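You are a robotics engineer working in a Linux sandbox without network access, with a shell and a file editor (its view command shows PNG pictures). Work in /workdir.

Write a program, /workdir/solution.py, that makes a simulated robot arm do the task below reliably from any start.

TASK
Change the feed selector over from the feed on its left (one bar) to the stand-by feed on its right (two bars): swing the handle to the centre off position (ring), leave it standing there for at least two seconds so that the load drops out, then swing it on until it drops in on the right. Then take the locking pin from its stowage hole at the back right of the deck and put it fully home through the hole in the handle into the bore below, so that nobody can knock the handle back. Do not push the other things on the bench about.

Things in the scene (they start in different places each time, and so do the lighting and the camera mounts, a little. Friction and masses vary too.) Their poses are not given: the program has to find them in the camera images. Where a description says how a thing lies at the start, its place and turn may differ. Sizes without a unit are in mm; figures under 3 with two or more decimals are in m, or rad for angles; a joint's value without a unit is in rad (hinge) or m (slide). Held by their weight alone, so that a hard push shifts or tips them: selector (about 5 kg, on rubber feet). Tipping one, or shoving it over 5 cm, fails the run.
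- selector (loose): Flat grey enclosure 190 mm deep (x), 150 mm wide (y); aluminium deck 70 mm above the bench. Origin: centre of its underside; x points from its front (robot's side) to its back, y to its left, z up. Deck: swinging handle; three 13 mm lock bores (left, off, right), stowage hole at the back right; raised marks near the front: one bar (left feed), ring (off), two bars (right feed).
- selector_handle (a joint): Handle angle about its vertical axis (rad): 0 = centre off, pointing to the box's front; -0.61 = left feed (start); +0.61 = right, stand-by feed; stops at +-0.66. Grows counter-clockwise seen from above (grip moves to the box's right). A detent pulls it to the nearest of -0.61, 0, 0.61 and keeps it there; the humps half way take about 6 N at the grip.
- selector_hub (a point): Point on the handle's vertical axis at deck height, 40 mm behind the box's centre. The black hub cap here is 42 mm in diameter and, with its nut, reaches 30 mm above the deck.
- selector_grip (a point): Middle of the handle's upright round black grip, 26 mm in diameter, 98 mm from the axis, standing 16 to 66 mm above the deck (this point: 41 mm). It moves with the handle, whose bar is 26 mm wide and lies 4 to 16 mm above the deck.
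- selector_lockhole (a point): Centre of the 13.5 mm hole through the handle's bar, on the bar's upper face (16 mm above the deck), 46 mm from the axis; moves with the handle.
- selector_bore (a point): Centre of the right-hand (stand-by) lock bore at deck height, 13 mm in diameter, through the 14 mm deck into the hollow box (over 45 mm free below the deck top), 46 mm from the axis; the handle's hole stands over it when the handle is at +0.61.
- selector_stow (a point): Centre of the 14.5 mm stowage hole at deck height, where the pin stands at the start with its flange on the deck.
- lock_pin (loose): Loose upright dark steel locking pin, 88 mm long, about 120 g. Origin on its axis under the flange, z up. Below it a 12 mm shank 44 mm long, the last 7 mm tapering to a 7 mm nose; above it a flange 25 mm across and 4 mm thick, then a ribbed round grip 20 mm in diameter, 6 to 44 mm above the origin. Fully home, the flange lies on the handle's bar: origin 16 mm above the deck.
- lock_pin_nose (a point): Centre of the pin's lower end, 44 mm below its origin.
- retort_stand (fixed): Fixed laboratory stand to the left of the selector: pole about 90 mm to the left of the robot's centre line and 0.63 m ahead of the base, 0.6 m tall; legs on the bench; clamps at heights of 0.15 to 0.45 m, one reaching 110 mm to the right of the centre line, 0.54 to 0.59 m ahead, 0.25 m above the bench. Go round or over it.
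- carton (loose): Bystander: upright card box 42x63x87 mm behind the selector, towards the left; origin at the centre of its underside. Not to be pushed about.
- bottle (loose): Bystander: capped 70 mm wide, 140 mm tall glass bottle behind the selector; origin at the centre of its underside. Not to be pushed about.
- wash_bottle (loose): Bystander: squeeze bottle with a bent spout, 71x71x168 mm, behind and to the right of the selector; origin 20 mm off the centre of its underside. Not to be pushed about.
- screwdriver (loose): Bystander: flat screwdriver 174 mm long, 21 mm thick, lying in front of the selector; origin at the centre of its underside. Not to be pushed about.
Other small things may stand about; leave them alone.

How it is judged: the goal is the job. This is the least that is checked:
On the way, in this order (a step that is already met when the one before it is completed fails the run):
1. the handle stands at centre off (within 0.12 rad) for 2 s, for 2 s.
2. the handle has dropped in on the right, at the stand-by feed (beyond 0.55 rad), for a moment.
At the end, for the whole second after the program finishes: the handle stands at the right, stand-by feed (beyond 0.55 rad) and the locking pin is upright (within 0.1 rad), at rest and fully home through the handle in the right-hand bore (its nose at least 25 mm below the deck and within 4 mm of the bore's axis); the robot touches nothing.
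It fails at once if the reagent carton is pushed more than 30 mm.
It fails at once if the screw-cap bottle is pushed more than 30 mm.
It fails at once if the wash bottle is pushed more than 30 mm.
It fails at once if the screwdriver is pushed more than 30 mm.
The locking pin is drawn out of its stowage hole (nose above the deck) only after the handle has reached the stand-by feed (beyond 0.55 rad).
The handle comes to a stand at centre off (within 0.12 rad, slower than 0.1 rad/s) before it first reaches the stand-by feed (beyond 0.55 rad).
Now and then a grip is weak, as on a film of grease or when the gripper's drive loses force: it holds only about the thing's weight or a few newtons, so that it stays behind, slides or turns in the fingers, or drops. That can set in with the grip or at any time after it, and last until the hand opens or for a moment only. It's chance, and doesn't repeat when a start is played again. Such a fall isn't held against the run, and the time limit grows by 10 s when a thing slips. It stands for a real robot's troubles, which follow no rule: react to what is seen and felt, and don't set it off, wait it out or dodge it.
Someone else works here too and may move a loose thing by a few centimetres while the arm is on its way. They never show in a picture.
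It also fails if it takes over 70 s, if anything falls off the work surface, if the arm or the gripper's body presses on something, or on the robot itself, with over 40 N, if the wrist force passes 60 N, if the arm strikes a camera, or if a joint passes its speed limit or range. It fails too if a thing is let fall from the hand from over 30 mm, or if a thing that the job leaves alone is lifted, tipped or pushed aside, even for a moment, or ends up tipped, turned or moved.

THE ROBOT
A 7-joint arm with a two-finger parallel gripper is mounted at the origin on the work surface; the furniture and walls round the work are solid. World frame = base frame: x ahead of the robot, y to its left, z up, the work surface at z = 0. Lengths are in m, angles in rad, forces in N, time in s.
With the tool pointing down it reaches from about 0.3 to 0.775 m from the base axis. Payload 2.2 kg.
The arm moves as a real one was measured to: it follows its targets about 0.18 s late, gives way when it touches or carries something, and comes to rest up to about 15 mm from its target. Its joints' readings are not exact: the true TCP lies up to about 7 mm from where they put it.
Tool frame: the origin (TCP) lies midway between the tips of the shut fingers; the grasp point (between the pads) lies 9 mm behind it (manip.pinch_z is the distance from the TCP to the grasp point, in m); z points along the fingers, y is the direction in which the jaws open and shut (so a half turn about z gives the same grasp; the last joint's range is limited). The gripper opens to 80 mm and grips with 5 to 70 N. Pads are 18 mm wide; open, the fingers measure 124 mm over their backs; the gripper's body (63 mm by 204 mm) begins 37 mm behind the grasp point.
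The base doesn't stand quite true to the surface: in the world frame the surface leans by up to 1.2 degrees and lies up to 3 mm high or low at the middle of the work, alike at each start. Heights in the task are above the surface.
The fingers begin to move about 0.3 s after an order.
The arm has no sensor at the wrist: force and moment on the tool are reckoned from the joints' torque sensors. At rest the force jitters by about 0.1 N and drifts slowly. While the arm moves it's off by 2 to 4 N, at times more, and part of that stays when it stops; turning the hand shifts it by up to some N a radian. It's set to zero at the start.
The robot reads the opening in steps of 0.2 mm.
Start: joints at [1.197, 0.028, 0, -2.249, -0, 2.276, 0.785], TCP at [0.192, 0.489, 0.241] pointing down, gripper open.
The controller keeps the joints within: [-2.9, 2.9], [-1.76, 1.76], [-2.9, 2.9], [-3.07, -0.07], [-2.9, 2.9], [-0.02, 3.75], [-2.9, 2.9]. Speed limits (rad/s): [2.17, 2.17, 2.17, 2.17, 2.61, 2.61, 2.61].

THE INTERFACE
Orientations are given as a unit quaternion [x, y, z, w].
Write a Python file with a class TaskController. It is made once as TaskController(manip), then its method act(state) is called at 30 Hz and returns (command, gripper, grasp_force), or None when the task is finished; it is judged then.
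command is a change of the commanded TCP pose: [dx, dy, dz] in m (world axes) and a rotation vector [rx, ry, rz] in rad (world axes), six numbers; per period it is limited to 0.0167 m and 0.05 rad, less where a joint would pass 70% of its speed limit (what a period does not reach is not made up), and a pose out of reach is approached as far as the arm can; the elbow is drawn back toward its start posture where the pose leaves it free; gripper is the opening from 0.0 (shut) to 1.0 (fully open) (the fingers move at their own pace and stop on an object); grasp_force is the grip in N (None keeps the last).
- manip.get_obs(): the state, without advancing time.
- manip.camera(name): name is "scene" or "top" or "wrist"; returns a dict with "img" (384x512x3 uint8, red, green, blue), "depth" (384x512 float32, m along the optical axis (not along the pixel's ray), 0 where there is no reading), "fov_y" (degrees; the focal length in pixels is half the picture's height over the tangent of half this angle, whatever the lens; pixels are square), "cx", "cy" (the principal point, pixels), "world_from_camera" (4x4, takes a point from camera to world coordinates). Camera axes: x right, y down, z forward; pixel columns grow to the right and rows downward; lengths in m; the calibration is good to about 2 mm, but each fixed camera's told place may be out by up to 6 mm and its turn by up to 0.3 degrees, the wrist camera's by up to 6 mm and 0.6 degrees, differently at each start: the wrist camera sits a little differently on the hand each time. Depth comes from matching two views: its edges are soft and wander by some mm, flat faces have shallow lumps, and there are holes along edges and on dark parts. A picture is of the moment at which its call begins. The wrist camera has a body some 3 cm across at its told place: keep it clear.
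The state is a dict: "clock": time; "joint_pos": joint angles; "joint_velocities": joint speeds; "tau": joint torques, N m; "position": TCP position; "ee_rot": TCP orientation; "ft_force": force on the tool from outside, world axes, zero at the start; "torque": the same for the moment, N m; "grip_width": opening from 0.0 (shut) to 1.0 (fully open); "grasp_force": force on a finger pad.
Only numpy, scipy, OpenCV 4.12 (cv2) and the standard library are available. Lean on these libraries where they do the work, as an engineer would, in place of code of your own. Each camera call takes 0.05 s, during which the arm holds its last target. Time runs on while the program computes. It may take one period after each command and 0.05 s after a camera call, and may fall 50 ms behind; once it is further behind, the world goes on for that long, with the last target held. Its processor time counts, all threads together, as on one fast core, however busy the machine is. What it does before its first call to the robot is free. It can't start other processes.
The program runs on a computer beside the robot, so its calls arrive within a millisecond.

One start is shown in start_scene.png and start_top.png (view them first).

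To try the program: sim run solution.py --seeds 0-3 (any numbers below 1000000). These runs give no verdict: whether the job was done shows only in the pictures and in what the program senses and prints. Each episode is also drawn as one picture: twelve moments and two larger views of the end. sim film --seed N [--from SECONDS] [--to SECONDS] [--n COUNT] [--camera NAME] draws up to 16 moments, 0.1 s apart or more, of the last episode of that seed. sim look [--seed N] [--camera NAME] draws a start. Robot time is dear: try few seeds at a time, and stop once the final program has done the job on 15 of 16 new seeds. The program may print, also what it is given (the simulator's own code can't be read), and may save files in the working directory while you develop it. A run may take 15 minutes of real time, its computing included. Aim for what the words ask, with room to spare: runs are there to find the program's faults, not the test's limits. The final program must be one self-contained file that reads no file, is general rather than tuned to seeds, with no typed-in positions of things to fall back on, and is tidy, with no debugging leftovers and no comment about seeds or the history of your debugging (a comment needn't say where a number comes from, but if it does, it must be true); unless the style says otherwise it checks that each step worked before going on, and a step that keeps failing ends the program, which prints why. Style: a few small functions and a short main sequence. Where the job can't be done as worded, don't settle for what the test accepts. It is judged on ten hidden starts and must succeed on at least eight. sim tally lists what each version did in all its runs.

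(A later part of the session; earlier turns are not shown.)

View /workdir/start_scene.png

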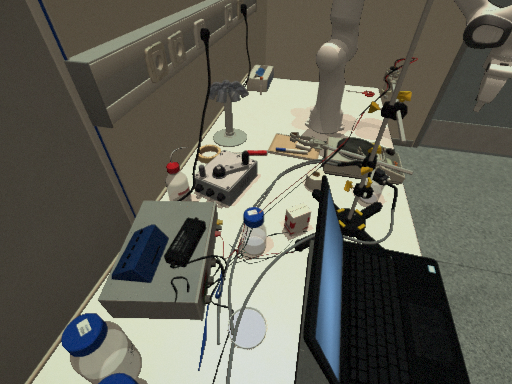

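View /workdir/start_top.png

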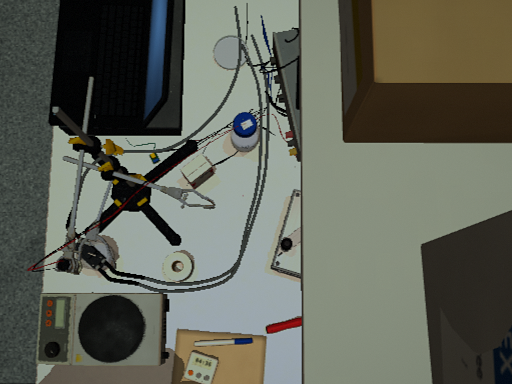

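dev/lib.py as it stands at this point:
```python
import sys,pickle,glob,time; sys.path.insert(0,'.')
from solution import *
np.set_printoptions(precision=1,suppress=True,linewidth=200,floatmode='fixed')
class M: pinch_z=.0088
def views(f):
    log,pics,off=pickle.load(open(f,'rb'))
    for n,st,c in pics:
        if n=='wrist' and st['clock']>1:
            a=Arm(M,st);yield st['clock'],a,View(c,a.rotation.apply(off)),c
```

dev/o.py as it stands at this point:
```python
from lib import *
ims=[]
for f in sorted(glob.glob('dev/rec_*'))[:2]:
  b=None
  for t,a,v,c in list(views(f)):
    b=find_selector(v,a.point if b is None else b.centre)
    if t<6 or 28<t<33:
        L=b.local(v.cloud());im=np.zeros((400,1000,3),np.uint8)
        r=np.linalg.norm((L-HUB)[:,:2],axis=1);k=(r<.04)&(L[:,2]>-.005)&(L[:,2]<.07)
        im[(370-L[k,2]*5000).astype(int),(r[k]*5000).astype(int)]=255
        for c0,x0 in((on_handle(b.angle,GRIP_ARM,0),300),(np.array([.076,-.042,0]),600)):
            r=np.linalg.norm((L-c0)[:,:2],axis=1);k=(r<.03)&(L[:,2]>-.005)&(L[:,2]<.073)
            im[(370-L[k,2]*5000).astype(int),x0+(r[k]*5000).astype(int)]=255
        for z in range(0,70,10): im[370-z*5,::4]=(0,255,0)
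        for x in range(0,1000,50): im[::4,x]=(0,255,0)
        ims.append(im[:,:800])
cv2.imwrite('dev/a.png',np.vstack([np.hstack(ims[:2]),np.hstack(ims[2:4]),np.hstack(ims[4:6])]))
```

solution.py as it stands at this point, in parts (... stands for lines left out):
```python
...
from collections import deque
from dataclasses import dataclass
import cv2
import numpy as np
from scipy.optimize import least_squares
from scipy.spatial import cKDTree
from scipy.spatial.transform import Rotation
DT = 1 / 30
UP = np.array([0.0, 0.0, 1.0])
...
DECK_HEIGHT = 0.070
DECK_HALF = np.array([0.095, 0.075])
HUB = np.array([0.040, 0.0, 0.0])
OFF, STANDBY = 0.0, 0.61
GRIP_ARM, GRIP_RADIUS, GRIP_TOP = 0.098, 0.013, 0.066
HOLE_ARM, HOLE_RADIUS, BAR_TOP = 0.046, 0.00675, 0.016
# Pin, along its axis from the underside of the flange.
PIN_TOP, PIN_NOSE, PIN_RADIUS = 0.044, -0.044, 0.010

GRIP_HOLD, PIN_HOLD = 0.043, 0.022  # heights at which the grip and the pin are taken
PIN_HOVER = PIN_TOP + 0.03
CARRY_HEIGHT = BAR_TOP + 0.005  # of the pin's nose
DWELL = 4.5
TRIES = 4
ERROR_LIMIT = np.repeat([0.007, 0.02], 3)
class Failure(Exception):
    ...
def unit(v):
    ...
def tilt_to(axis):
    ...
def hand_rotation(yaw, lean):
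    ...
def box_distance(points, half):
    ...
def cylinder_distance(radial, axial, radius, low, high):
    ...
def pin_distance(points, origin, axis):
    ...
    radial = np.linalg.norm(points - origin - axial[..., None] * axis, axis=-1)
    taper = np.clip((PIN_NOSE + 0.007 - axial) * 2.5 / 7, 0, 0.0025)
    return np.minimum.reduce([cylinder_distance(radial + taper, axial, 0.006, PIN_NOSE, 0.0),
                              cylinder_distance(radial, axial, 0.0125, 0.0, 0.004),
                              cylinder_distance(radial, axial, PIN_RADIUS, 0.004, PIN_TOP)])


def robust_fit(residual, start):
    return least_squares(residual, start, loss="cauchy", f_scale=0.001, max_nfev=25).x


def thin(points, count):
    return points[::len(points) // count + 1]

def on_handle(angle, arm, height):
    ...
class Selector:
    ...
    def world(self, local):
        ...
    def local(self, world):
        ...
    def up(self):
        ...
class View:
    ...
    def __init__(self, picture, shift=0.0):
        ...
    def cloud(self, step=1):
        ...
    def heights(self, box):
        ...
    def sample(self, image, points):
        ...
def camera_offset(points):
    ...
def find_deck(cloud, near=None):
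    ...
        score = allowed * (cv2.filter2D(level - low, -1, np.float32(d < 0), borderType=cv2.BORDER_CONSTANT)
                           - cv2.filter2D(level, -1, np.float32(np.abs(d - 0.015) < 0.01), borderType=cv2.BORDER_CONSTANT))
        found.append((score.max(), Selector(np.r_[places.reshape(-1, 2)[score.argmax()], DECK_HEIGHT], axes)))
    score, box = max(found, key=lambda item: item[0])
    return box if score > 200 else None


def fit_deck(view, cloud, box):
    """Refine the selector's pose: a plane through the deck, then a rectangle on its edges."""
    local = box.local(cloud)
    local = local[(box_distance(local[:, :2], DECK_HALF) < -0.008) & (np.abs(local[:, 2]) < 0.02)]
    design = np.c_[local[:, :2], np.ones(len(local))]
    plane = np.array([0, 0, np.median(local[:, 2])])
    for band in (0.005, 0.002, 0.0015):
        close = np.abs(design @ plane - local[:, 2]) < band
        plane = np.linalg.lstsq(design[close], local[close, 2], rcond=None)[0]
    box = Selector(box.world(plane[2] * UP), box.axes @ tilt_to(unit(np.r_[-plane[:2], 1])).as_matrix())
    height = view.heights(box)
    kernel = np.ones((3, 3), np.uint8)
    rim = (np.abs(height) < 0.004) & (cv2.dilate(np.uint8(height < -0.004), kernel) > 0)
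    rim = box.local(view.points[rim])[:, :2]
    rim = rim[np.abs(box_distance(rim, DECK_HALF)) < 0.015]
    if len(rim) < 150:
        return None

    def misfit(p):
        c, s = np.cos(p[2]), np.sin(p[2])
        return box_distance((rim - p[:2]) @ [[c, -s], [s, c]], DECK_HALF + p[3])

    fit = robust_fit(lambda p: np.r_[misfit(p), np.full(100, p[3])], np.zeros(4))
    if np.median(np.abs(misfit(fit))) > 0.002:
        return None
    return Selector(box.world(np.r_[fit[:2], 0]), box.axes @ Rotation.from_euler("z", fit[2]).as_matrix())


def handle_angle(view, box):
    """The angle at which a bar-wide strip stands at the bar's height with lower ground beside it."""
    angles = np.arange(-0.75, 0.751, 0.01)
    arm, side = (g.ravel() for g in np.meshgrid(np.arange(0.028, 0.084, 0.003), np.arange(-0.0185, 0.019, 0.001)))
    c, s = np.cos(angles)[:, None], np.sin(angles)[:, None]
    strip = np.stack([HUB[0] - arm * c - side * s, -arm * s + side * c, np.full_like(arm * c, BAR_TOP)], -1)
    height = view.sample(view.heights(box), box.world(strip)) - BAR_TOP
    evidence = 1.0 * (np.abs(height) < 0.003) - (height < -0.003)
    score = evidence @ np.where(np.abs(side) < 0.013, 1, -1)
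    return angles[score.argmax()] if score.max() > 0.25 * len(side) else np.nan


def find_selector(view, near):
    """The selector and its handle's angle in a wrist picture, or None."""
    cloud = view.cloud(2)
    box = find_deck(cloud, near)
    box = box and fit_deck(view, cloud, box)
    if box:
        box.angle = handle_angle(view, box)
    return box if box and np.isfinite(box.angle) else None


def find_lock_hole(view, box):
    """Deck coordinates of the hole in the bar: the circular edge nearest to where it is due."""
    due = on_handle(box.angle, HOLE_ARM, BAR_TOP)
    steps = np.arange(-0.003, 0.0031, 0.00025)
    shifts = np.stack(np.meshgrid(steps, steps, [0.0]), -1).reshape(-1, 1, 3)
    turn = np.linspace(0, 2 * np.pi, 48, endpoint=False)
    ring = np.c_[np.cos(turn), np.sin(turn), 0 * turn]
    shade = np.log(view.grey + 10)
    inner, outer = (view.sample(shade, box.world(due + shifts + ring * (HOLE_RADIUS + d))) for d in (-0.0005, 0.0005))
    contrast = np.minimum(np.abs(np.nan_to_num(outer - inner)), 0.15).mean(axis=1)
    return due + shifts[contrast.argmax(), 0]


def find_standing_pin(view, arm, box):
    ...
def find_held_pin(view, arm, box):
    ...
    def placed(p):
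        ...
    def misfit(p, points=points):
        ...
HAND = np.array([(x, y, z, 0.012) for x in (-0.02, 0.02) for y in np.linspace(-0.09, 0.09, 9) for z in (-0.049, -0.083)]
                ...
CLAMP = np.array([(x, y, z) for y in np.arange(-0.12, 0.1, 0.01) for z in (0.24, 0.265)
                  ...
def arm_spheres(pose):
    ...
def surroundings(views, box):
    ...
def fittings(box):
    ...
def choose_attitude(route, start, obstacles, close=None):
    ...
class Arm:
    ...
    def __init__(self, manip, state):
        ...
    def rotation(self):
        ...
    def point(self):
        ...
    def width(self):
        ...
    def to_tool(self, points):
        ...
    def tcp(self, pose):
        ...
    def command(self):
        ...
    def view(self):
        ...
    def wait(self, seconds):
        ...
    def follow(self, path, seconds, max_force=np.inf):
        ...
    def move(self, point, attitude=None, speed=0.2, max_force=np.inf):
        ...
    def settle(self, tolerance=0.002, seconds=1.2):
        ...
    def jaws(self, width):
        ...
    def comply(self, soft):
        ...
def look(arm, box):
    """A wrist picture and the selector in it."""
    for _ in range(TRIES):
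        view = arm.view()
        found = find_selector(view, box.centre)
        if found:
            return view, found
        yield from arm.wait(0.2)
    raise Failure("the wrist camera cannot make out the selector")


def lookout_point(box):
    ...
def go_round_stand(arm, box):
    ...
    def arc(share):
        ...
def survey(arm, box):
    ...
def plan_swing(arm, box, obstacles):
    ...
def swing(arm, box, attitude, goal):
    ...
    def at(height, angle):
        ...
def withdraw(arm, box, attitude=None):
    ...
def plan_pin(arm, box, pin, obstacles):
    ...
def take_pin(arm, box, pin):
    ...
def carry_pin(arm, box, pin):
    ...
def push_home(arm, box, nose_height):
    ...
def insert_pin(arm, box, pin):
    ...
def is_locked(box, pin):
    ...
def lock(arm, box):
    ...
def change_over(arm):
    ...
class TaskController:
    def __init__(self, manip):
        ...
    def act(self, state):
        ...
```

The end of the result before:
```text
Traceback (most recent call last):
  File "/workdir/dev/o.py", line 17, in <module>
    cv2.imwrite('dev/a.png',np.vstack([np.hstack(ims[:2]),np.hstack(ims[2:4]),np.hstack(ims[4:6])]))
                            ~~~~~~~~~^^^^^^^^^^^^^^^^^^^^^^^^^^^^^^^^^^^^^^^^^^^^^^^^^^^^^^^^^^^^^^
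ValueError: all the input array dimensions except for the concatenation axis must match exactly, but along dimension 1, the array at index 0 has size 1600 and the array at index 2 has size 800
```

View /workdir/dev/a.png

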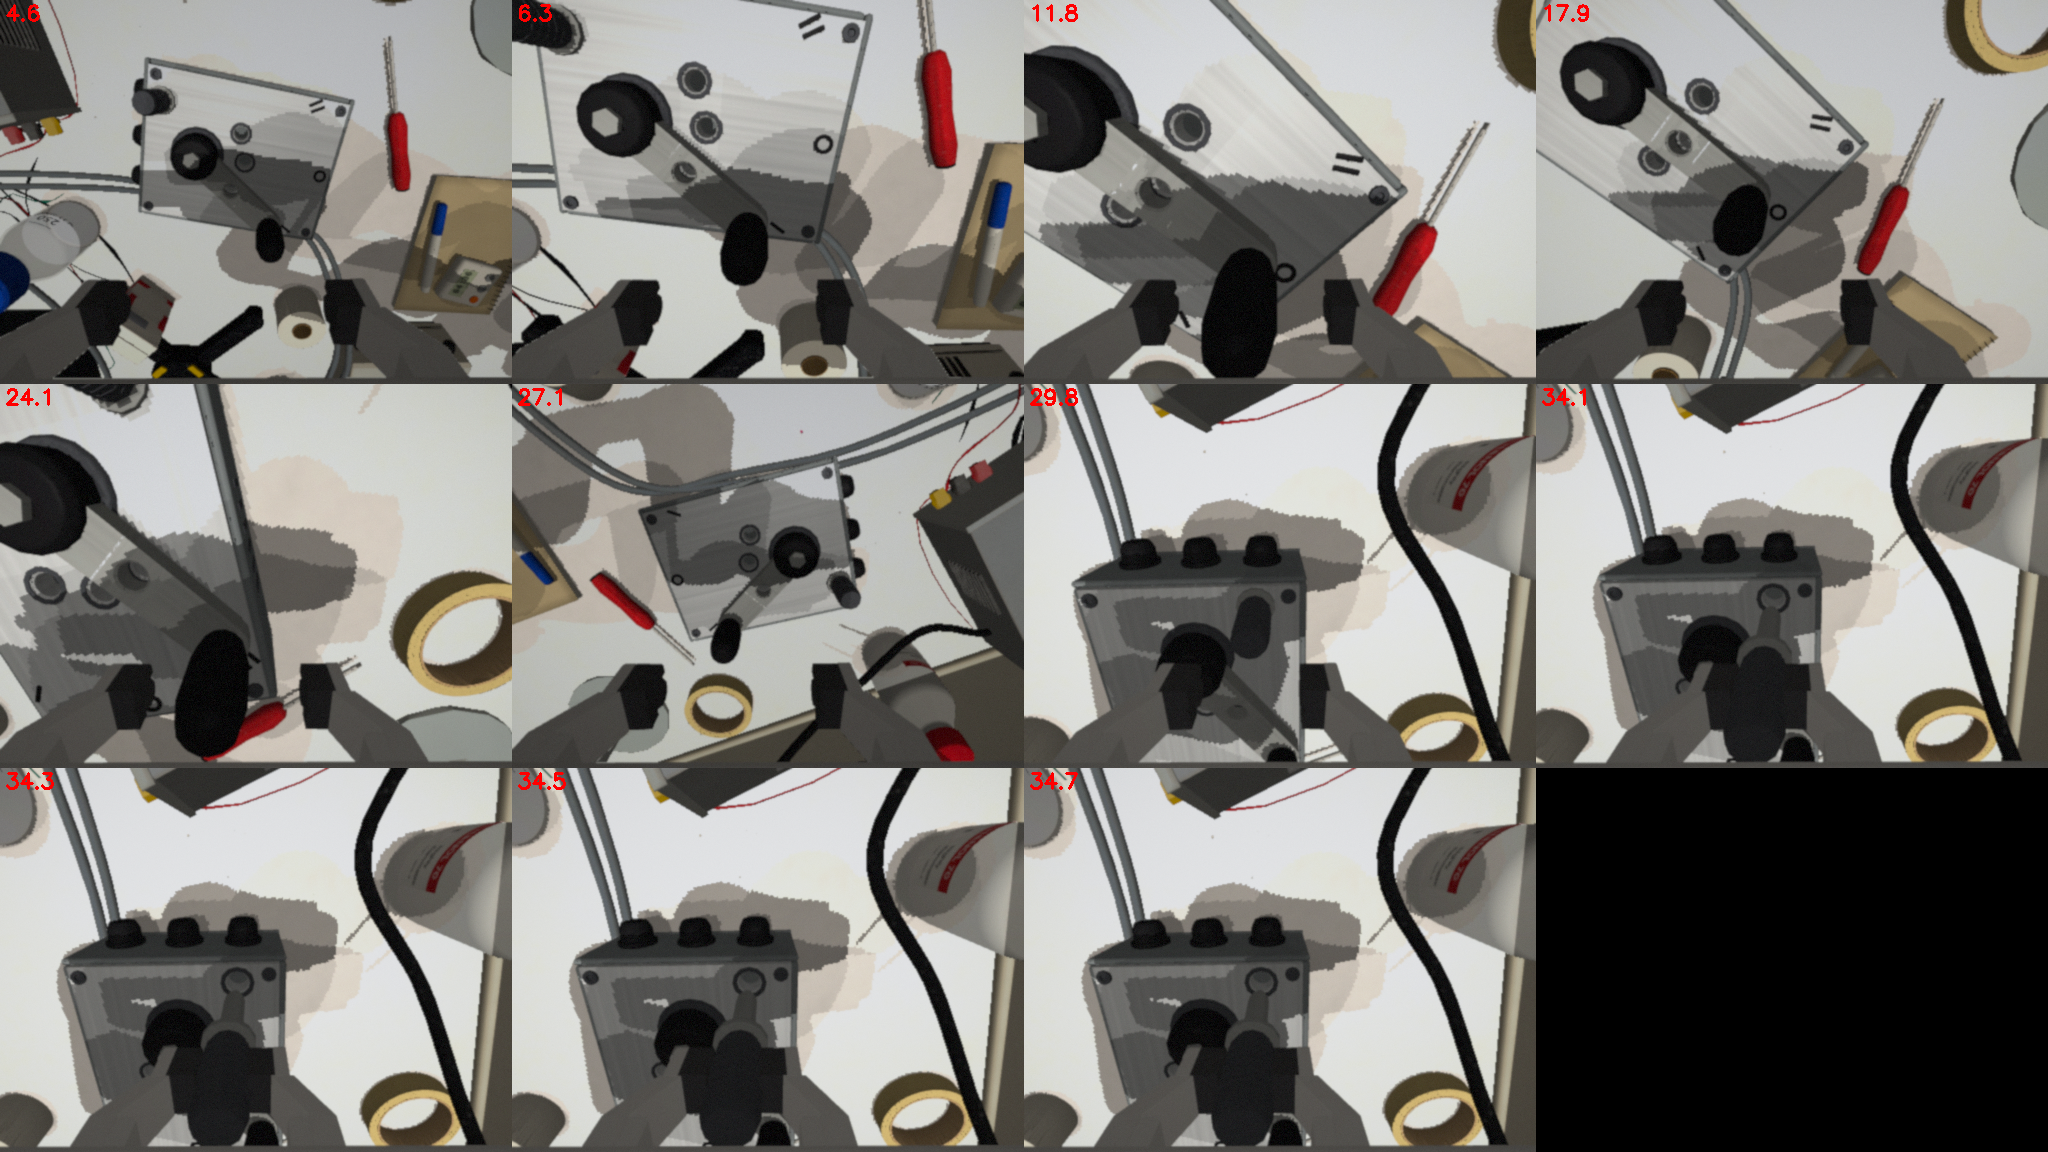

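```bash
cd /workdir; sed -i 's/,np.hstack(ims\[4:6\])//' dev/o.py; python3 dev/o.py
```

View /workdir/dev/a.png

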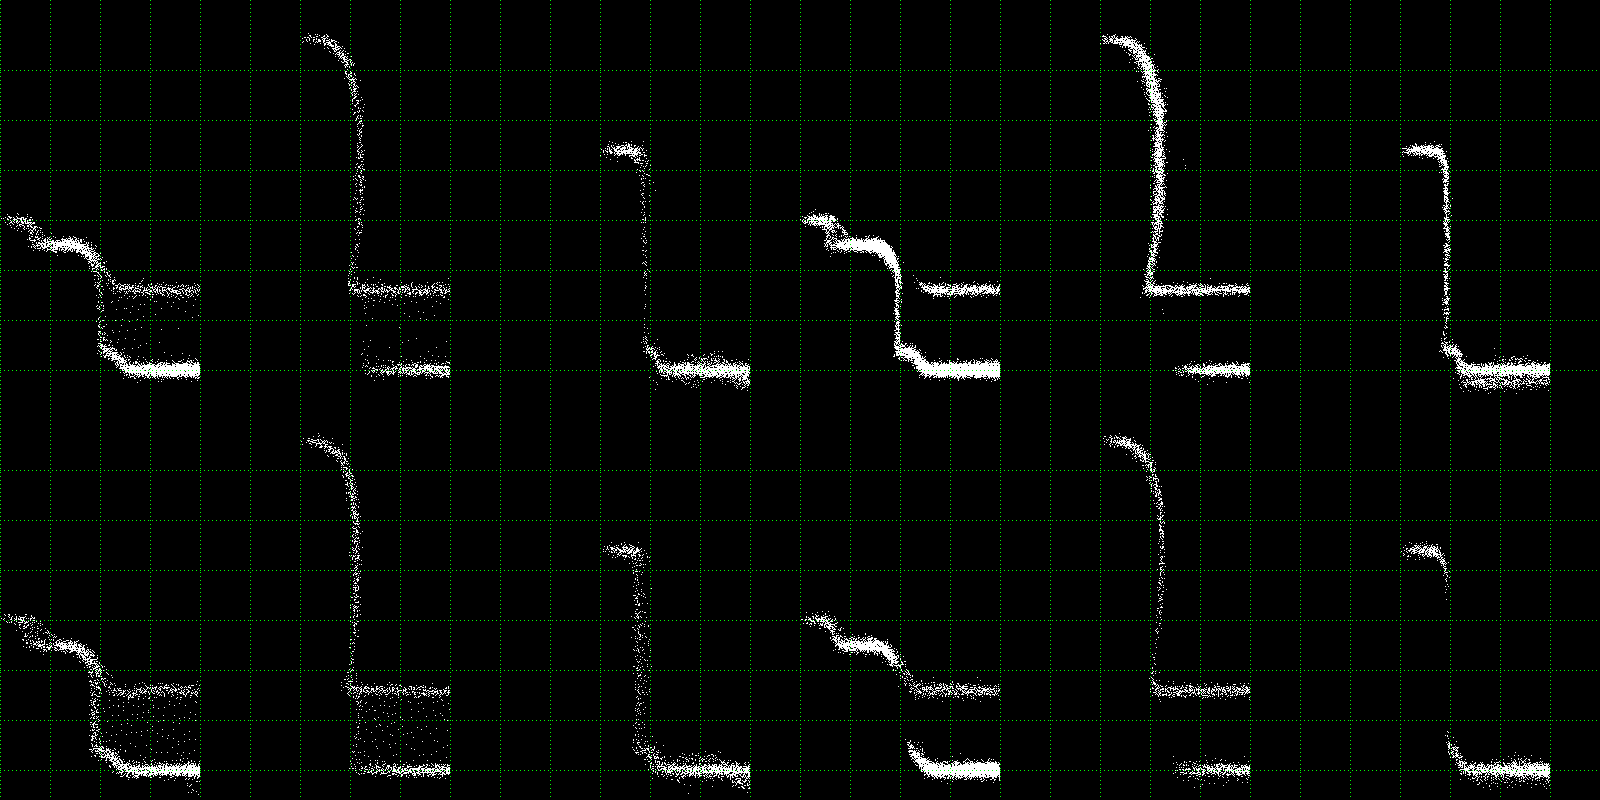

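```bash
cd /workdir; python3 - <<'E'
s=open('solution.py').read()
s=s.replace("0.044, -0.044, 0.010","0.044, -0.044, 0.0094")
s=s.replace('''def robust_fit(residual, start):
    return least_squares(residual, start, loss="cauchy", f_scale=0.001, max_nfev=25).x''','''def robust_fit(residual, start, scale=0.001):
    return least_squares(residual, start, loss="cauchy", f_scale=scale, max_nfev=20).x''')
a=s.index("def fit_deck");b=s.index("def handle_angle")
s=s[:a]+'''def level_deck(cloud, box):
    """The selector's pose with its deck laid on the plane seen there, or None."""
    local = box.local(cloud)
    local = local[(box_distance(local[:, :2], DECK_HALF) < -0.008) & (np.abs(local[:, 2]) < 0.014)]
    if len(local) < 300:
        return None
    design = np.c_[local[:, :2], np.ones(len(local))]
    plane = np.array([0, 0, np.median(local[:, 2])])
    for band in (0.005, 0.002, 0.0015):
        close = np.abs(design @ plane - local[:, 2]) < band
        plane = np.linalg.lstsq(design[close], local[close, 2], rcond=None)[0]
    return Selector(box.world(plane[2] * UP), box.axes @ tilt_to(unit(np.r_[-plane[:2], 1])).as_matrix())


def fit_outline(view, cloud, box, reach):
    """Slide and turn the selector onto the deck's edges and the hub seen within reach of their places.

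    Returns the pose and the share of those points that then fit.
    """
    height = view.heights(box)
    by_drop = cv2.dilate(np.uint8(height < -0.004), np.ones((3, 3), np.uint8))
    by_rise = cv2.dilate(np.uint8(height > 0.008), np.ones((7, 7), np.uint8))
    rim = box.local(view.points[(np.abs(height) < 0.004) & (by_drop > by_rise)])[:, :2]
    rim = thin(rim[np.abs(box_distance(rim, DECK_HALF)) < reach], 500)
    local = box.local(cloud)
    hub = local[(np.abs(local[:, 2] - 0.0205) < 0.002) & (np.linalg.norm((local - HUB)[:, :2], axis=1) < 0.021 + reach)]
    hub = thin(hub, 200)
    hub_radius = 0.0195 - 0.4 * (hub[:, 2] - 0.0205)  # on the cap's rounded shoulder
    if len(rim) < 100:
        return box, 0.0

    def misfit(p):
        c, s = np.cos(p[2]), np.sin(p[2])
        turn = np.array([[c, -s], [s, c]])
        return np.r_[box_distance((rim - p[:2]) @ turn, DECK_HALF),
                     np.linalg.norm((hub[:, :2] - p[:2]) @ turn - HUB[:2], axis=1) - hub_radius]

    fit = robust_fit(lambda p: np.r_[misfit(p), 0.1 * p], np.zeros(3), reach / 10)
    box = Selector(box.world(np.r_[fit[:2], 0]), box.axes @ Rotation.from_euler("z", fit[2]).as_matrix())
    return box, np.mean(np.abs(misfit(fit)) < 0.002)


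'''+s[b:]
a=s.index("def find_selector");b=s.index("def find_lock_hole")
s=s[:a]+'''def fit_selector(view, cloud, box):
    """The selector near a guess, or None if it does not fit there. A hidden handle's angle is NaN."""
    for reach in (0.05, 0.012):
        box = level_deck(cloud, box)
        if box is None:
            return None
        box, share = fit_outline(view, cloud, box, reach)
    box.angle = handle_angle(view, box)
    box.share = share
    on_deck = box.local(cloud)
    on_deck = on_deck[box_distance(on_deck[:, :2], DECK_HALF) < -0.005, 2]
    return box if share > 0.7 and np.mean(on_deck < -0.03) < 0.05 else None


def find_selector(view, last):
    """The selector in a wrist picture: where it was last, else anywhere near there."""
    cloud = view.cloud(2)
    box = fit_selector(view, cloud, last)
    if box is None and (guess := find_deck(cloud, last.centre)):
        box = fit_selector(view, cloud, guess)
    return box


'''+s[b:]
s=s.replace("find_selector(view, box.centre)","find_selector(view, box)")
open('solution.py','w').write(s)
E
cat > dev/t2.py <<'E'
from lib import *
rng=np.random.default_rng(0)
yaw=lambda b:np.arctan2(b.axes[1,0],b.axes[0,0])
for f in sorted(glob.glob('dev/rec_*'))[-int(sys.argv[1]):]:
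  print(f);b=find_deck(View(pickle.load(open(f,'rb'))[1][1][2]).cloud());print('  scene',b.centre*1000,round(yaw(b),2))
  for t,a,v,c in views(f):
    t0=time.time();n=find_selector(v,b);t0=time.time()-t0
    if n is None: print(t,None);continue
    b=n;res=''
    for k in range(6):
        an=rng.uniform(0,6.3);g=Selector(b.centre+np.r_[np.cos(an),np.sin(an),0]*rng.uniform(.015,.05),Rotation.from_euler('z',rng.uniform(-.15,.15)).as_matrix()@b.axes)
        r=find_selector(v,g);res+='-' if r is None else '.' if np.linalg.norm(r.centre-b.centre)<.002 else 'X'
    p=find_standing_pin(v,a,b) if np.isfinite(b.angle) else None
    print('%5.1f'%t,b.centre*1000,'%.3f ang %.2f share %.2f'%(yaw(b),b.angle,b.share),res,(find_lock_hole(v,b)-on_handle(b.angle,HOLE_ARM,BAR_TOP))[:2]*1000 if np.isfinite(b.angle) else '',None if p is None else p*1000,'%.2f'%t0)
E
python3 dev/t2.py 8
```

```text
dev/rec_214893458.pkl
  scene [ 557.5 -257.5   70.0] -0.32
5.2667 None
  8.0 [ 557.9 -270.8   74.8] -0.282 ang -0.62 share 0.70 ...... [-1.7  1.8] None 0.08
14.4167 None
23.2333 None
26.85 None
 29.4 [ 555.7 -268.5   73.6] -0.284 ang 0.60 share 0.71 ...... [1.8 1.3] [ 77.5 -40.9  -0.1] 0.06
 35.2 [ 555.6 -268.8   73.7] -0.287 ang 0.60 share 0.71 ...... [1.8 1.0] [ 82.5 -22.2  67.6] 0.05
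37.7083 None
39.3 None
45.6 None
dev/rec_214895126.pkl
  scene [ 547.5 -187.5   70.0] 0.16
5.2 None
7.9667 None
 14.6 [ 540.5 -193.7   73.8] 0.167 ang 0.05 share 0.72 ...... [-1.7  0.5] None 0.08
 24.9 [ 540.4 -194.5   72.8] 0.175 ang 0.63 share 0.83 ...... [-1.5 -1.0] None 0.10
28.9833 None
32.4583 None
38.225 None
40.7417 None
47.7167 None
dev/rec_215100653.pkl
  scene [ 477.5 -282.5   70.0] -0.24
4.6667 None
6.3167 None
 11.8 [ 483.3 -285.9   74.1] -0.260 ang 0.02 share 0.77 ...... [-1.0 -0.7] [-54.8 -33.2  39.3] 0.06
 17.9 [ 482.7 -287.0   74.1] -0.270 ang 0.01 share 0.71 ...... [-1.7 -0.5] None 0.06
24.0 None
26.9833 None
 29.0 [ 480.8 -286.5   73.0] -0.248 ang 0.64 share 0.72 ...... [0.8 0.3] None 0.06
dev/rec_215119807.pkl
  scene [ 527.5 -337.5   70.0] -0.0
4.7 None
7.975 None
8.1917 None
8.4083 None
14.7917 None
 23.9 [ 526.0 -339.6   72.8] -0.008 ang 0.60 share 0.80 ...... [-1.7 -2.0] [ 75.0 -43.7 -14.6] 0.07
26.225 None
 28.6 [ 521.5 -344.5   72.9] -0.016 ang 0.65 share 0.73 ...... [1.0 0.8] [ 78.8 -42.6   0.0] 0.08
32.2083 None
 32.8 [ 521.7 -347.6   73.0] -0.006 ang 0.60 share 0.71 ...... [2.3 1.5] [ 77.6 -38.4  64.9] 0.07
34.5667 None
39.0333 None
dev/rec_215120010.pkl
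  scene [ 542.5 -282.5   70.0] -0.16
4.7 None
6.4167 None
11.9333 None
20.75 None
23.7 None
 25.6 [ 536.8 -285.0   72.9] -0.159 ang 0.64 share 0.71 ...... [ 1.0 -0.7] [ 78.0 -43.4  -0.2] 0.07
29.75 None
31.1083 None
36.7667 None
dev/rec_215124943.pkl
  scene [ 572.5 -262.5   70.0] -0.24
5.1667 None
  7.4 [ 572.7 -279.9   73.9] -0.252 ang -0.63 share 0.74 ...... [-2.2  2.0] None 0.07
13.5833 None
22.9 None
25.8833 None
 27.8 [ 572.9 -276.7   72.1] -0.257 ang 0.60 share 0.71 ...... [1.3 0.5] [ 77.8 -40.7   0.1] 0.08
 31.8 [ 573.0 -277.0   72.2] -0.258 ang 0.60 share 0.73 ...... [0.8 1.3] [ 78.5 -38.9  62.7] 0.06
33.1417 None
 38.4 [ 572.8 -276.5   73.3] -0.251 ang 0.60 share 0.70 ...... [0.0 1.0] [  3.6 -25.0  16.1] 0.06
dev/rec_215192814.pkl
  scene [ 507.5 -287.5   70.0] -0.16
4.6333 None
6.5917 None
12.1083 None
18.1917 None
24.375 None
27.3583 None
29.3917 None
 33.7 [ 501.2 -294.9   73.8] -0.114 ang 0.66 share 0.71 ...... [1.5 0.5] [ 79.3 -43.9  62.8] 0.07
35.3583 None
40.0917 None
dev/rec_215207132.pkl
  scene [ 522.5 -252.5   70.0] -0.24
4.6 None
6.3083 None
 11.8 [ 526.0 -263.2   74.0] -0.189 ang 0.02 share 0.71 ...... [-1.5 -0.7] [-63.0 -27.3  36.8] 0.08
17.9083 None
24.0917 None
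27.075 None
 29.8 [ 522.4 -267.3   73.2] -0.182 ang 0.63 share 0.71 ...... [1.3 1.0] [ 78.0 -41.4  -0.1] 0.06
34.0583 None
34.275 None
 34.5 [ 522.3 -267.9   73.2] -0.179 ang nan share 0.71 ......  None 0.06
34.7083 None
```

```bash
cd /workdir; cat > dev/o.py <<'E'
from lib import *
ims=[]
for f in sorted(glob.glob('dev/rec_*'))[1:3]:
  b=find_deck(View(pickle.load(open(f,'rb'))[1][1][2]).cloud())
  for t,a,v,c in list(views(f))[:6]:
    cl=v.cloud(2)
    for r in(.05,.012): b=level_deck(cl,b);b,sh=fit_outline(v,cl,b,r)
    height=v.heights(b)
    by_drop = cv2.dilate(np.uint8(height < -0.004), np.ones((3, 3), np.uint8))
    by_rise = cv2.dilate(np.uint8(height > 0.008), np.ones((7, 7), np.uint8))
    rim = b.local(v.points[(np.abs(height) < 0.004) & (by_drop > by_rise)])
    L=b.local(cl);hub=L[abs(L[:,2]-.0205)<.002]
    im=np.zeros((460,540,3),np.uint8);S=2500
    cv2.rectangle(im,(int(270-.095*S),int(230-.075*S)),(int(270+.095*S),int(230+.075*S)),(0,120,0));cv2.circle(im,(370,230),int(.0195*S),(0,120,0))
    for P,col in((rim,(255,255,255)),(hub,(0,200,255))):
      for p in P:
        i,j=int(230-p[1]*S),int(270+p[0]*S)
        if 0<=i<460 and 0<=j<540: im[i,j]=col
    e=b.local(v.eye);cv2.circle(im,(int(270+e[0]*S),int(230-e[1]*S)),4,(0,0,255),-1)
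    d=box_distance(rim[:,:2],DECK_HALF);d=d[abs(d)<.01];print(t,np.percentile(d*1000,[10,50,90]))
    ims.append(im)
cv2.imwrite('dev/a.png',np.vstack([np.hstack(ims[i:i+3]) for i in(0,3,6,9)]))
E
python3 dev/o.py
```

View /workdir/dev/a.png

```text
5.2 [-6.7 -1.0  0.4]
7.9667 [-4.4 -2.1  0.2]
14.5833 [-4.6 -0.7  0.4]
24.9333 [-4.0 -0.3  0.5]
28.9833 [-5.6 -2.4 -0.1]
32.4583 [-4.3 -2.1  0.0]
4.6667 [-5.6 -1.4  0.3]
6.3167 [-3.4 -1.8 -0.2]
11.8 [-4.1 -0.8  0.1]
17.95 [-3.9 -1.8 -0.2]
24.0 [-4.3 -0.7  0.2]
26.9833 [-5.4 -1.2  0.3]
```

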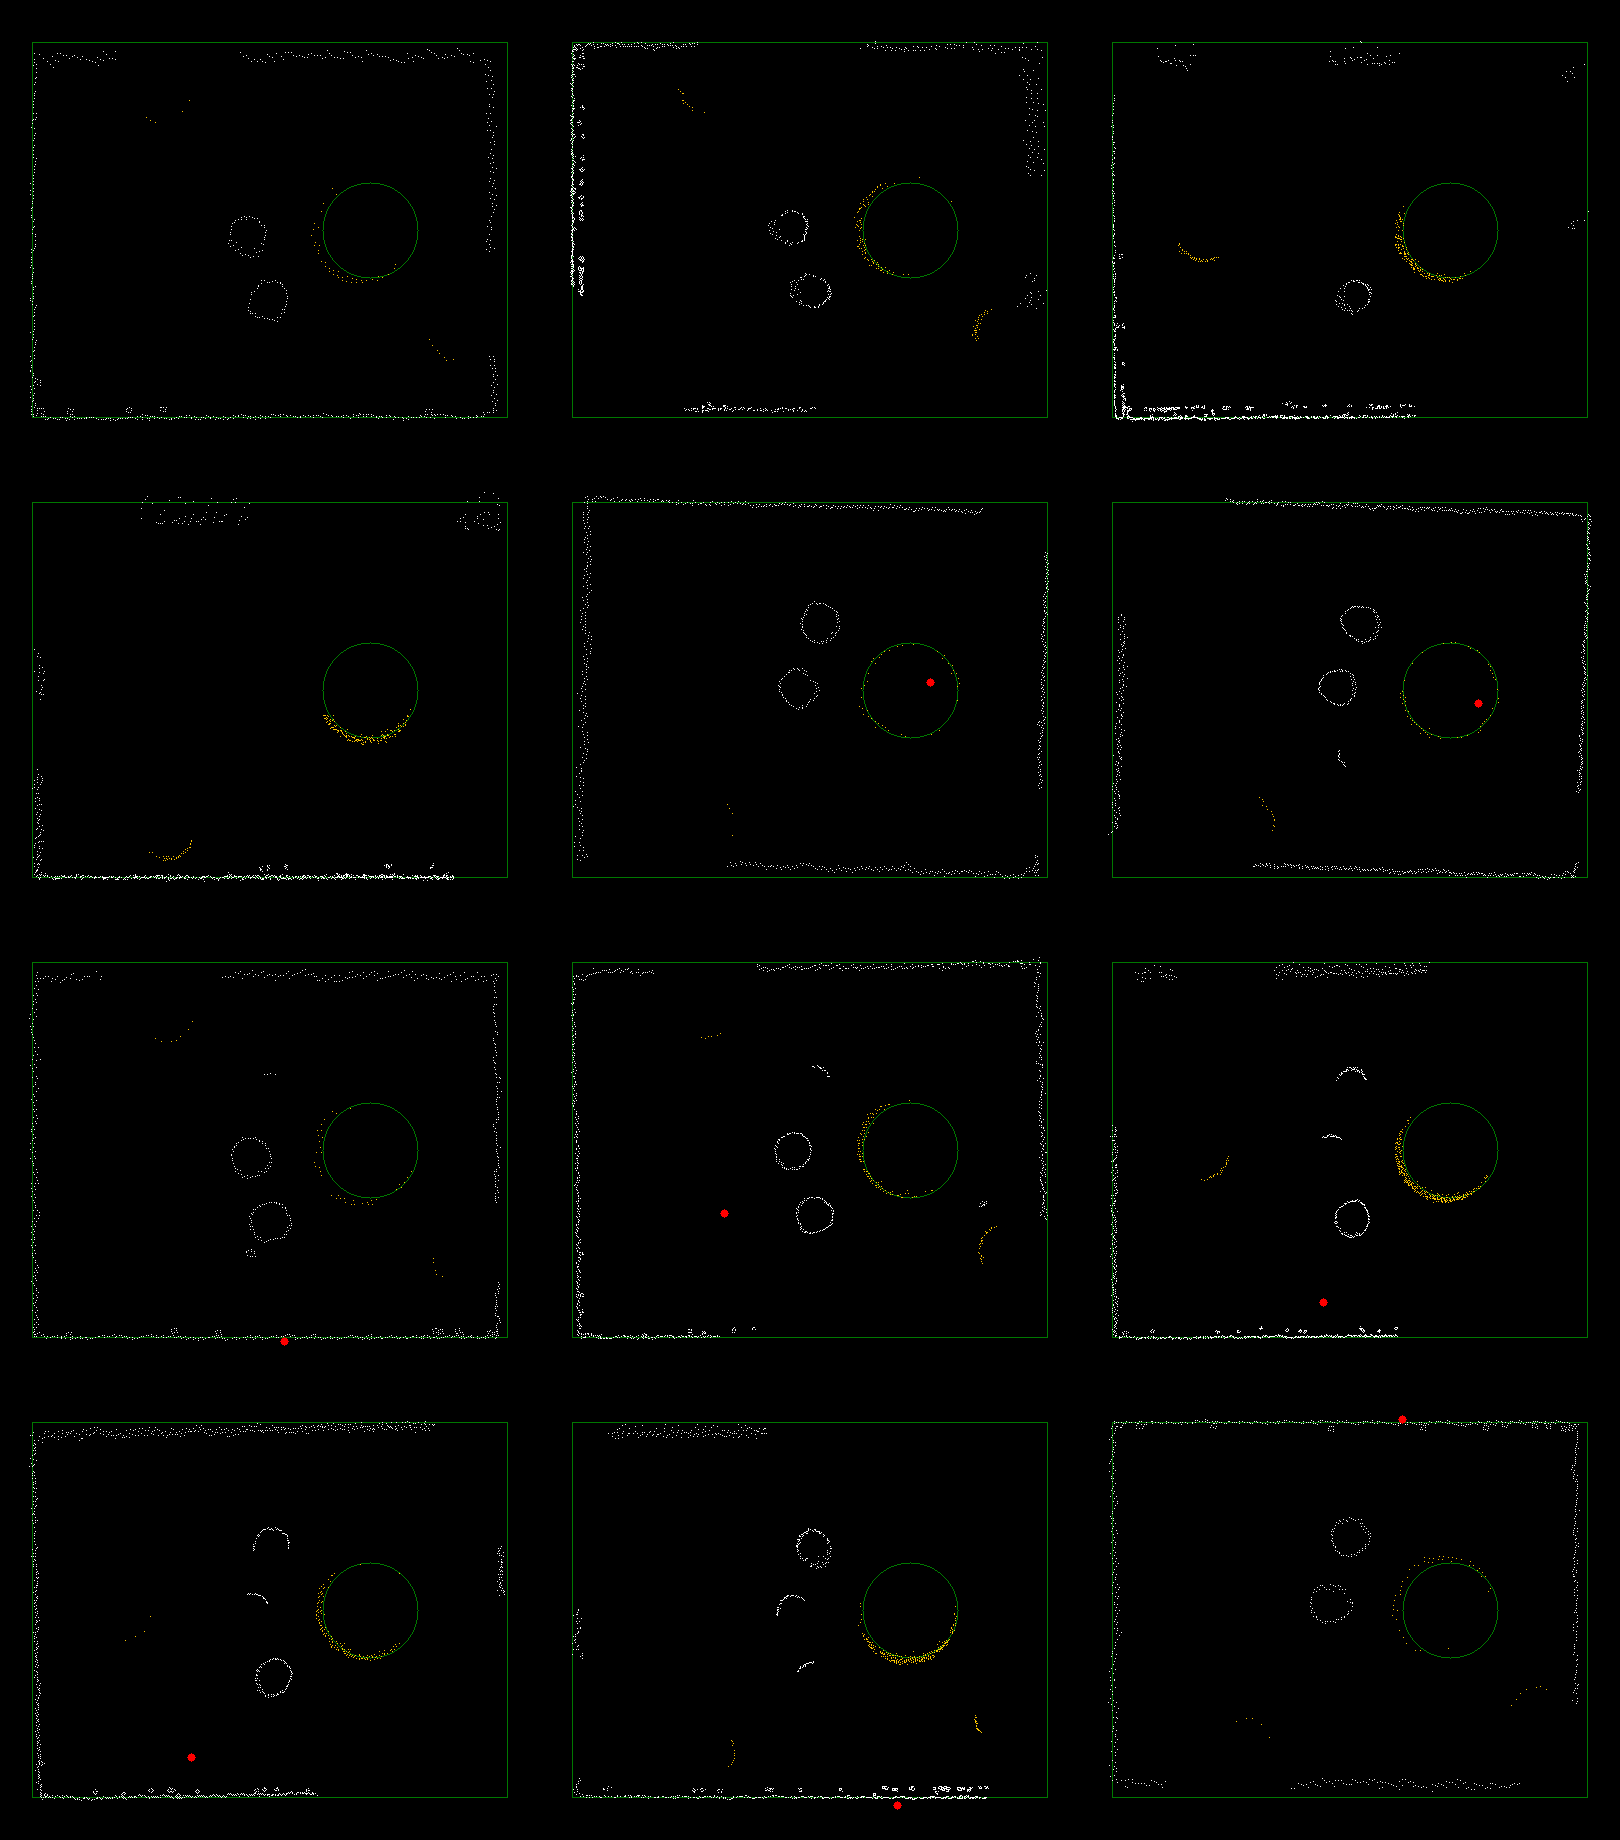

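```bash
cd /workdir; python3 - <<'E'
s=open('solution.py').read()
s=s.replace("""    rim = thin(rim[np.abs(box_distance(rim, DECK_HALF)) < reach], 500)
""","""    rim = thin(rim[np.abs(box_distance(rim, DECK_HALF)) < min(reach, 0.035)], 500)
    eye = box.local(view.eye)
    rim += 0.0007 * (rim - eye[:2]) / eye[2]  # soft depth edges are seen short, the more so the more slanting
""")
s=s.replace("box_distance((rim - p[:2]) @ turn, DECK_HALF),","box_distance((rim - p[:2]) @ turn, DECK_HALF - 0.0015),")
s=s.replace("np.abs(misfit(fit)) < 0.002)","np.abs(misfit(fit)) < 0.0025)")
open('solution.py','w').write(s)
E
python3 dev/t2.py 8
```

```text
dev/rec_214893458.pkl
  scene [ 557.5 -257.5   70.0] -0.32
  5.3 [ 559.7 -269.3   74.6] -0.292 ang -0.59 share 0.85 ...... [ 1.0 -0.2] [ 76.6 -42.3  -0.1] 0.08
  8.0 [ 557.2 -268.6   74.7] -0.290 ang -0.61 share 0.98 .X.... [-0.2  0.3] None 0.07
 14.4 [ 556.7 -267.7   73.6] -0.292 ang 0.02 share 0.73 ...... [-0.2  0.0] None 0.06
 23.2 [ 556.4 -268.0   72.8] -0.289 ang 0.64 share 0.73 ...... [0.3 0.5] None 0.07
 26.9 [ 556.8 -269.4   74.2] -0.291 ang 0.59 share 0.90 ...... [-0.2  3.0] [ 76.4 -41.7  -0.0] 0.07
 29.4 [ 557.0 -267.6   73.6] -0.287 ang 0.61 share 0.90 ...... [0.5 0.5] [ 76.7 -41.9  -0.1] 0.07
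 35.2 [ 557.0 -267.8   73.7] -0.290 ang 0.61 share 0.90 ...... [0.5 0.0] [ 81.5 -23.3  67.6] 0.07
 37.7 [ 557.0 -266.8   73.8] -0.288 ang 0.60 share 0.93 ...... [0.3 0.8] [ 3.9 -9.3 67.3] 0.07
 39.3 [ 557.2 -266.8   73.9] -0.287 ang 0.60 share 0.96 ...... [-0.2  0.8] [  1.1 -24.3  65.6] 0.08
 45.6 [ 557.2 -267.2   73.9] -0.286 ang 0.60 share 0.95 ...... [0.5 0.8] [  2.3 -25.8  15.9] 0.06
dev/rec_214895126.pkl
  scene [ 547.5 -187.5   70.0] 0.16
  5.2 [ 542.0 -197.3   74.3] 0.174 ang -0.58 share 0.84 ...... [0.0 1.0] [ 76.1 -41.2  -0.2] 0.07
  8.0 [ 540.9 -194.6   75.6] 0.179 ang -0.60 share 0.81 ...... [-0.5  0.3] [ 76.6 -41.3  -6.5] 0.07
 14.6 [ 539.7 -194.6   73.8] 0.177 ang 0.03 share 0.78 ...... [-0.7  0.5] None 0.06
 24.9 [ 539.9 -195.4   72.8] 0.177 ang 0.64 share 0.90 ...... [-1.2  0.0] None 0.08
 29.0 [ 540.6 -197.5   73.9] 0.184 ang 0.60 share 0.89 ...... [0.3 1.5] [ 76.2 -42.7  -0.2] 0.07
 32.5 [ 540.8 -197.5   72.7] 0.180 ang 0.60 share 0.99 X..... [0.8 0.3] [ 77.1 -41.8  -0.2] 0.07
 38.2 [ 541.0 -198.0   72.9] 0.179 ang 0.60 share 1.00 ...... [0.8 0.5] [ 73.1 -38.6  67.4] 0.06
 40.7 [ 540.8 -197.4   73.3] 0.180 ang 0.59 share 0.99 ...... [0.8 0.3] [  0.9 -25.6  65.6] 0.06
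 47.7 [ 540.8 -197.6   73.2] 0.180 ang 0.60 share 0.98 ...... [-2.2  1.3] [  1.9 -26.0  15.9] 0.06
dev/rec_215100653.pkl
  scene [ 477.5 -282.5   70.0] -0.24
  4.7 [ 481.7 -290.4   73.4] -0.256 ang -0.60 share 0.91 ...... [ 0.3 -0.5] [ 76.7 -42.1   0.1] 0.07
  6.3 [ 482.9 -287.9   74.6] -0.253 ang -0.61 share 0.99 ...... [-0.2  0.0] [ 76.6 -41.4   0.0] 0.07
 11.8 [ 481.7 -286.4   74.1] -0.251 ang 0.01 share 0.96 ...... [ 0.3 -0.2] [-53.8 -31.9  39.3] 0.07
 17.9 [ 482.0 -287.2   74.1] -0.253 ang 0.00 share 0.98 ...... [-1.0 -0.5] None 0.06
 24.0 [ 480.7 -287.2   73.1] -0.249 ang 0.61 share 0.83 ...... [ 0.0 -1.0] [-12.1 -43.4  47.7] 0.07
 27.0 [ 480.7 -291.7   73.4] -0.250 ang 0.59 share 0.93 ...... [-0.2  0.3] [ 75.9 -42.0  -0.0] 0.08
 29.0 [ 481.6 -287.9   73.0] -0.245 ang 0.61 share 0.86 ...... [0.5 0.5] None 0.06
dev/rec_215119807.pkl
  scene [ 527.5 -337.5   70.0] -0.0
  4.7 [ 524.1 -347.1   74.0] -0.013 ang -0.60 share 0.94 ...... [ 1.5 -0.2] [ 76.8 -41.5  -0.1] 0.08
  8.0 [ 525.3 -345.0   74.1] -0.014 ang -0.61 share 0.90 ...... [-0.7  0.0] None 0.07
  8.2 [ 525.3 -344.9   74.0] -0.009 ang -0.61 share 0.89 ...... [-0.5  0.0] None 0.07
  8.4 [ 525.3 -344.9   74.1] -0.009 ang -0.61 share 0.90 ...... [-0.5  0.0] None 0.08
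 14.8 [ 525.0 -342.5   73.4] -0.004 ang 0.00 share 0.91 ...... [ 0.0 -0.2] None 0.07
 23.9 [ 524.2 -341.5   72.8] -0.006 ang 0.60 share 0.98 ...... [ 0.0 -0.2] [ 76.8 -41.9 -17.1] 0.07
 26.2 [ 523.2 -347.5   74.1] -0.008 ang 0.59 share 0.89 ...... [ 0.8 -1.0] [ 76.4 -42.0  -0.2] 0.07
 28.6 [ 523.0 -345.8   72.9] -0.012 ang 0.61 share 0.93 ...... [0.5 0.5] [ 77.2 -41.6   0.0] 0.08
 32.2 [ 523.0 -345.9   73.0] -0.009 ang 0.61 share 0.94 ...... [0.3 0.5] [ 76.5 -39.9  60.5] 0.07
 32.8 [ 523.0 -346.1   72.9] -0.008 ang 0.61 share 0.94 ...... [0.5 0.5] [ 76.4 -39.7  64.9] 0.07
 34.6 [ 523.0 -345.7   72.9] -0.006 ang 0.59 share 0.95 ...... [ 0.5 -0.5] [  1.9 -24.8  65.3] 0.06
 39.0 [ 523.0 -345.6   72.8] -0.007 ang 0.60 share 0.96 ...... [-1.2 -0.7] [  2.5 -26.3  16.0] 0.05
dev/rec_215120010.pkl
  scene [ 542.5 -282.5   70.0] -0.16
  4.7 [ 536.5 -289.6   74.2] -0.164 ang -0.59 share 0.92 ...... [ 0.5 -0.2] [ 76.3 -42.3  -0.2] 0.07
  6.4 [ 537.2 -287.0   75.1] -0.161 ang -0.60 share 0.99 ...... [-1.2 -0.2] [ 76.6 -41.5  -0.6] 0.07
 11.9 [ 536.8 -285.9   74.1] -0.159 ang 0.01 share 0.92 ...... [-0.5 -0.5] [-57.0 -32.5  45.4] 0.08
 20.8 [ 536.3 -286.6   73.0] -0.159 ang 0.62 share 0.82 ...... [ 0.0 -0.5] [-12.1 -43.5  47.0] 0.09
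 23.7 [ 537.3 -290.1   73.9] -0.161 ang 0.58 share 0.88 ...... [ 0.3 -2.0] [ 77.1 -41.3  -0.1] 0.07
 25.6 [ 537.8 -286.6   72.9] -0.157 ang 0.61 share 0.86 ...... [ 0.5 -0.5] [ 76.6 -42.2  -0.2] 0.08
 29.8 [ 537.7 -287.1   73.1] -0.156 ang 0.61 share 0.85 ...... [ 1.0 -0.7] [ 77.7 -40.5  62.6] 0.07
 31.1 [ 537.7 -286.5   73.8] -0.155 ang 0.59 share 0.94 ...... [0.0 0.3] [  3.0 -26.6  64.6] 0.07
 36.8 [ 537.6 -286.4   73.9] -0.155 ang 0.60 share 0.93 ...... [-1.5 -1.7] [  2.7 -26.4  15.9] 0.07
dev/rec_215124943.pkl
  scene [ 572.5 -262.5   70.0] -0.24
  5.2 [ 573.2 -278.3   73.9] -0.261 ang -0.59 share 0.92 ...... [-0.7 -0.2] [ 76.6 -42.5   0.1] 0.08
  7.4 [ 571.8 -277.6   73.9] -0.257 ang -0.60 share 0.99 ...... [0.0 1.0] None 0.07
 13.6 [ 572.5 -276.8   72.7] -0.252 ang 0.03 share 0.76 ...... [0.3 0.5] None 0.07
22.9 None
 25.9 [ 574.8 -278.3   73.5] -0.261 ang 0.60 share 0.91 ...... [1.3 0.0] [ 76.3 -41.8   0.0] 0.06
 27.8 [ 574.4 -275.6   72.1] -0.258 ang 0.61 share 0.89 ...... [-0.2 -0.5] [ 76.7 -42.1   0.1] 0.07
 31.8 [ 574.1 -276.0   72.2] -0.261 ang 0.61 share 0.89 ...... [-0.2  0.3] [ 77.8 -40.0  62.7] 0.07
 33.1 [ 574.4 -275.6   73.4] -0.255 ang 0.60 share 0.95 ....XX [1.0 0.3] [  1.3 -25.4  64.6] 0.07
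 38.4 [ 574.3 -275.6   73.3] -0.256 ang 0.60 share 0.96 ...... [-1.0 -0.2] [  2.5 -26.2  16.1] 0.07
dev/rec_215192814.pkl
  scene [ 507.5 -287.5   70.0] -0.16
  4.6 [ 502.9 -298.9   74.5] -0.112 ang -0.59 share 0.91 ...... [-0.2 -0.7] [ 76.5 -43.4  -0.3] 0.07
  6.6 [ 503.3 -296.4   75.2] -0.110 ang -0.60 share 0.97 ...... [-1.0  0.3] [ 59.0 -39.4  -7.5] 0.07
 12.1 [ 502.2 -295.3   74.2] -0.109 ang 0.02 share 0.86 ...... [-0.5  0.0] None 0.08
 18.2 [ 502.5 -296.1   74.4] -0.111 ang 0.01 share 0.93 ....X. [-1.5  0.3] None 0.06
 24.4 [ 501.1 -296.3   73.2] -0.104 ang 0.62 share 0.81 ...... [-0.2 -0.7] [ 57.6 -42.7 -15.4] 0.07
 27.4 [ 501.2 -300.5   74.3] -0.110 ang 0.60 share 0.88 ...... [0.5 0.8] [ 76.6 -41.0  -0.2] 0.07
 29.4 [ 502.6 -295.8   73.6] -0.110 ang 0.63 share 0.83 ...... [0.8 0.5] [ 77.2 -42.1  -0.2] 0.07
 33.7 [ 502.5 -296.2   73.8] -0.110 ang 0.62 share 0.89 ...X.X [1.0 0.5] [ 77.7 -43.0  62.8] 0.07
 35.4 [ 502.8 -294.7   74.1] -0.110 ang 0.61 share 0.94 ...... [ 0.5 -0.7] [  2.7 -26.8  64.9] 0.07
 40.1 [ 502.7 -295.1   74.1] -0.104 ang 0.60 share 0.89 ...... [ 0.3 -2.5] [  2.8 -26.8  15.8] 0.06
dev/rec_215207132.pkl
  scene [ 522.5 -252.5   70.0] -0.24
  4.6 [ 524.3 -267.3   73.9] -0.183 ang -0.60 share 0.92 ...... [ 0.8 -0.5] [ 76.4 -42.2  -0.0] 0.13
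  6.3 [ 525.2 -264.8   74.6] -0.180 ang -0.61 share 0.99 ...... [-1.0 -0.2] [ 76.8 -41.4  -2.3] 0.07
 11.8 [ 524.3 -263.9   74.0] -0.179 ang 0.00 share 0.90 ...... [ 0.0 -0.5] [-61.6 -25.3  36.8] 0.07
 17.9 [ 524.5 -264.7   73.9] -0.180 ang 0.01 share 0.97 ...... [-0.7 -0.5] None 0.06
 24.1 [ 523.2 -264.8   72.9] -0.175 ang 0.62 share 0.77 ...... [ 0.0 -0.2] [-20.4 -43.4  40.9] 0.07
 27.1 [ 524.4 -269.6   73.6] -0.179 ang 0.59 share 0.92 ...... [ 0.0 -1.2] [ 76.8 -41.6  -0.1] 0.06
 29.8 [ 523.4 -267.1   73.2] -0.181 ang 0.63 share 0.88 ...... [0.0 0.5] [ 77.0 -41.9  -0.1] 0.06
 34.1 [ 523.3 -267.2   73.2] -0.182 ang nan share 0.86 ......  None 0.05
 34.3 [ 523.4 -267.2   73.2] -0.183 ang nan share 0.90 ......  None 0.06
 34.5 [ 523.5 -267.2   73.2] -0.181 ang nan share 0.89 ......  None 0.06
 34.7 [ 523.3 -267.5   73.2] -0.179 ang nan share 0.88 ......  None 0.07
```

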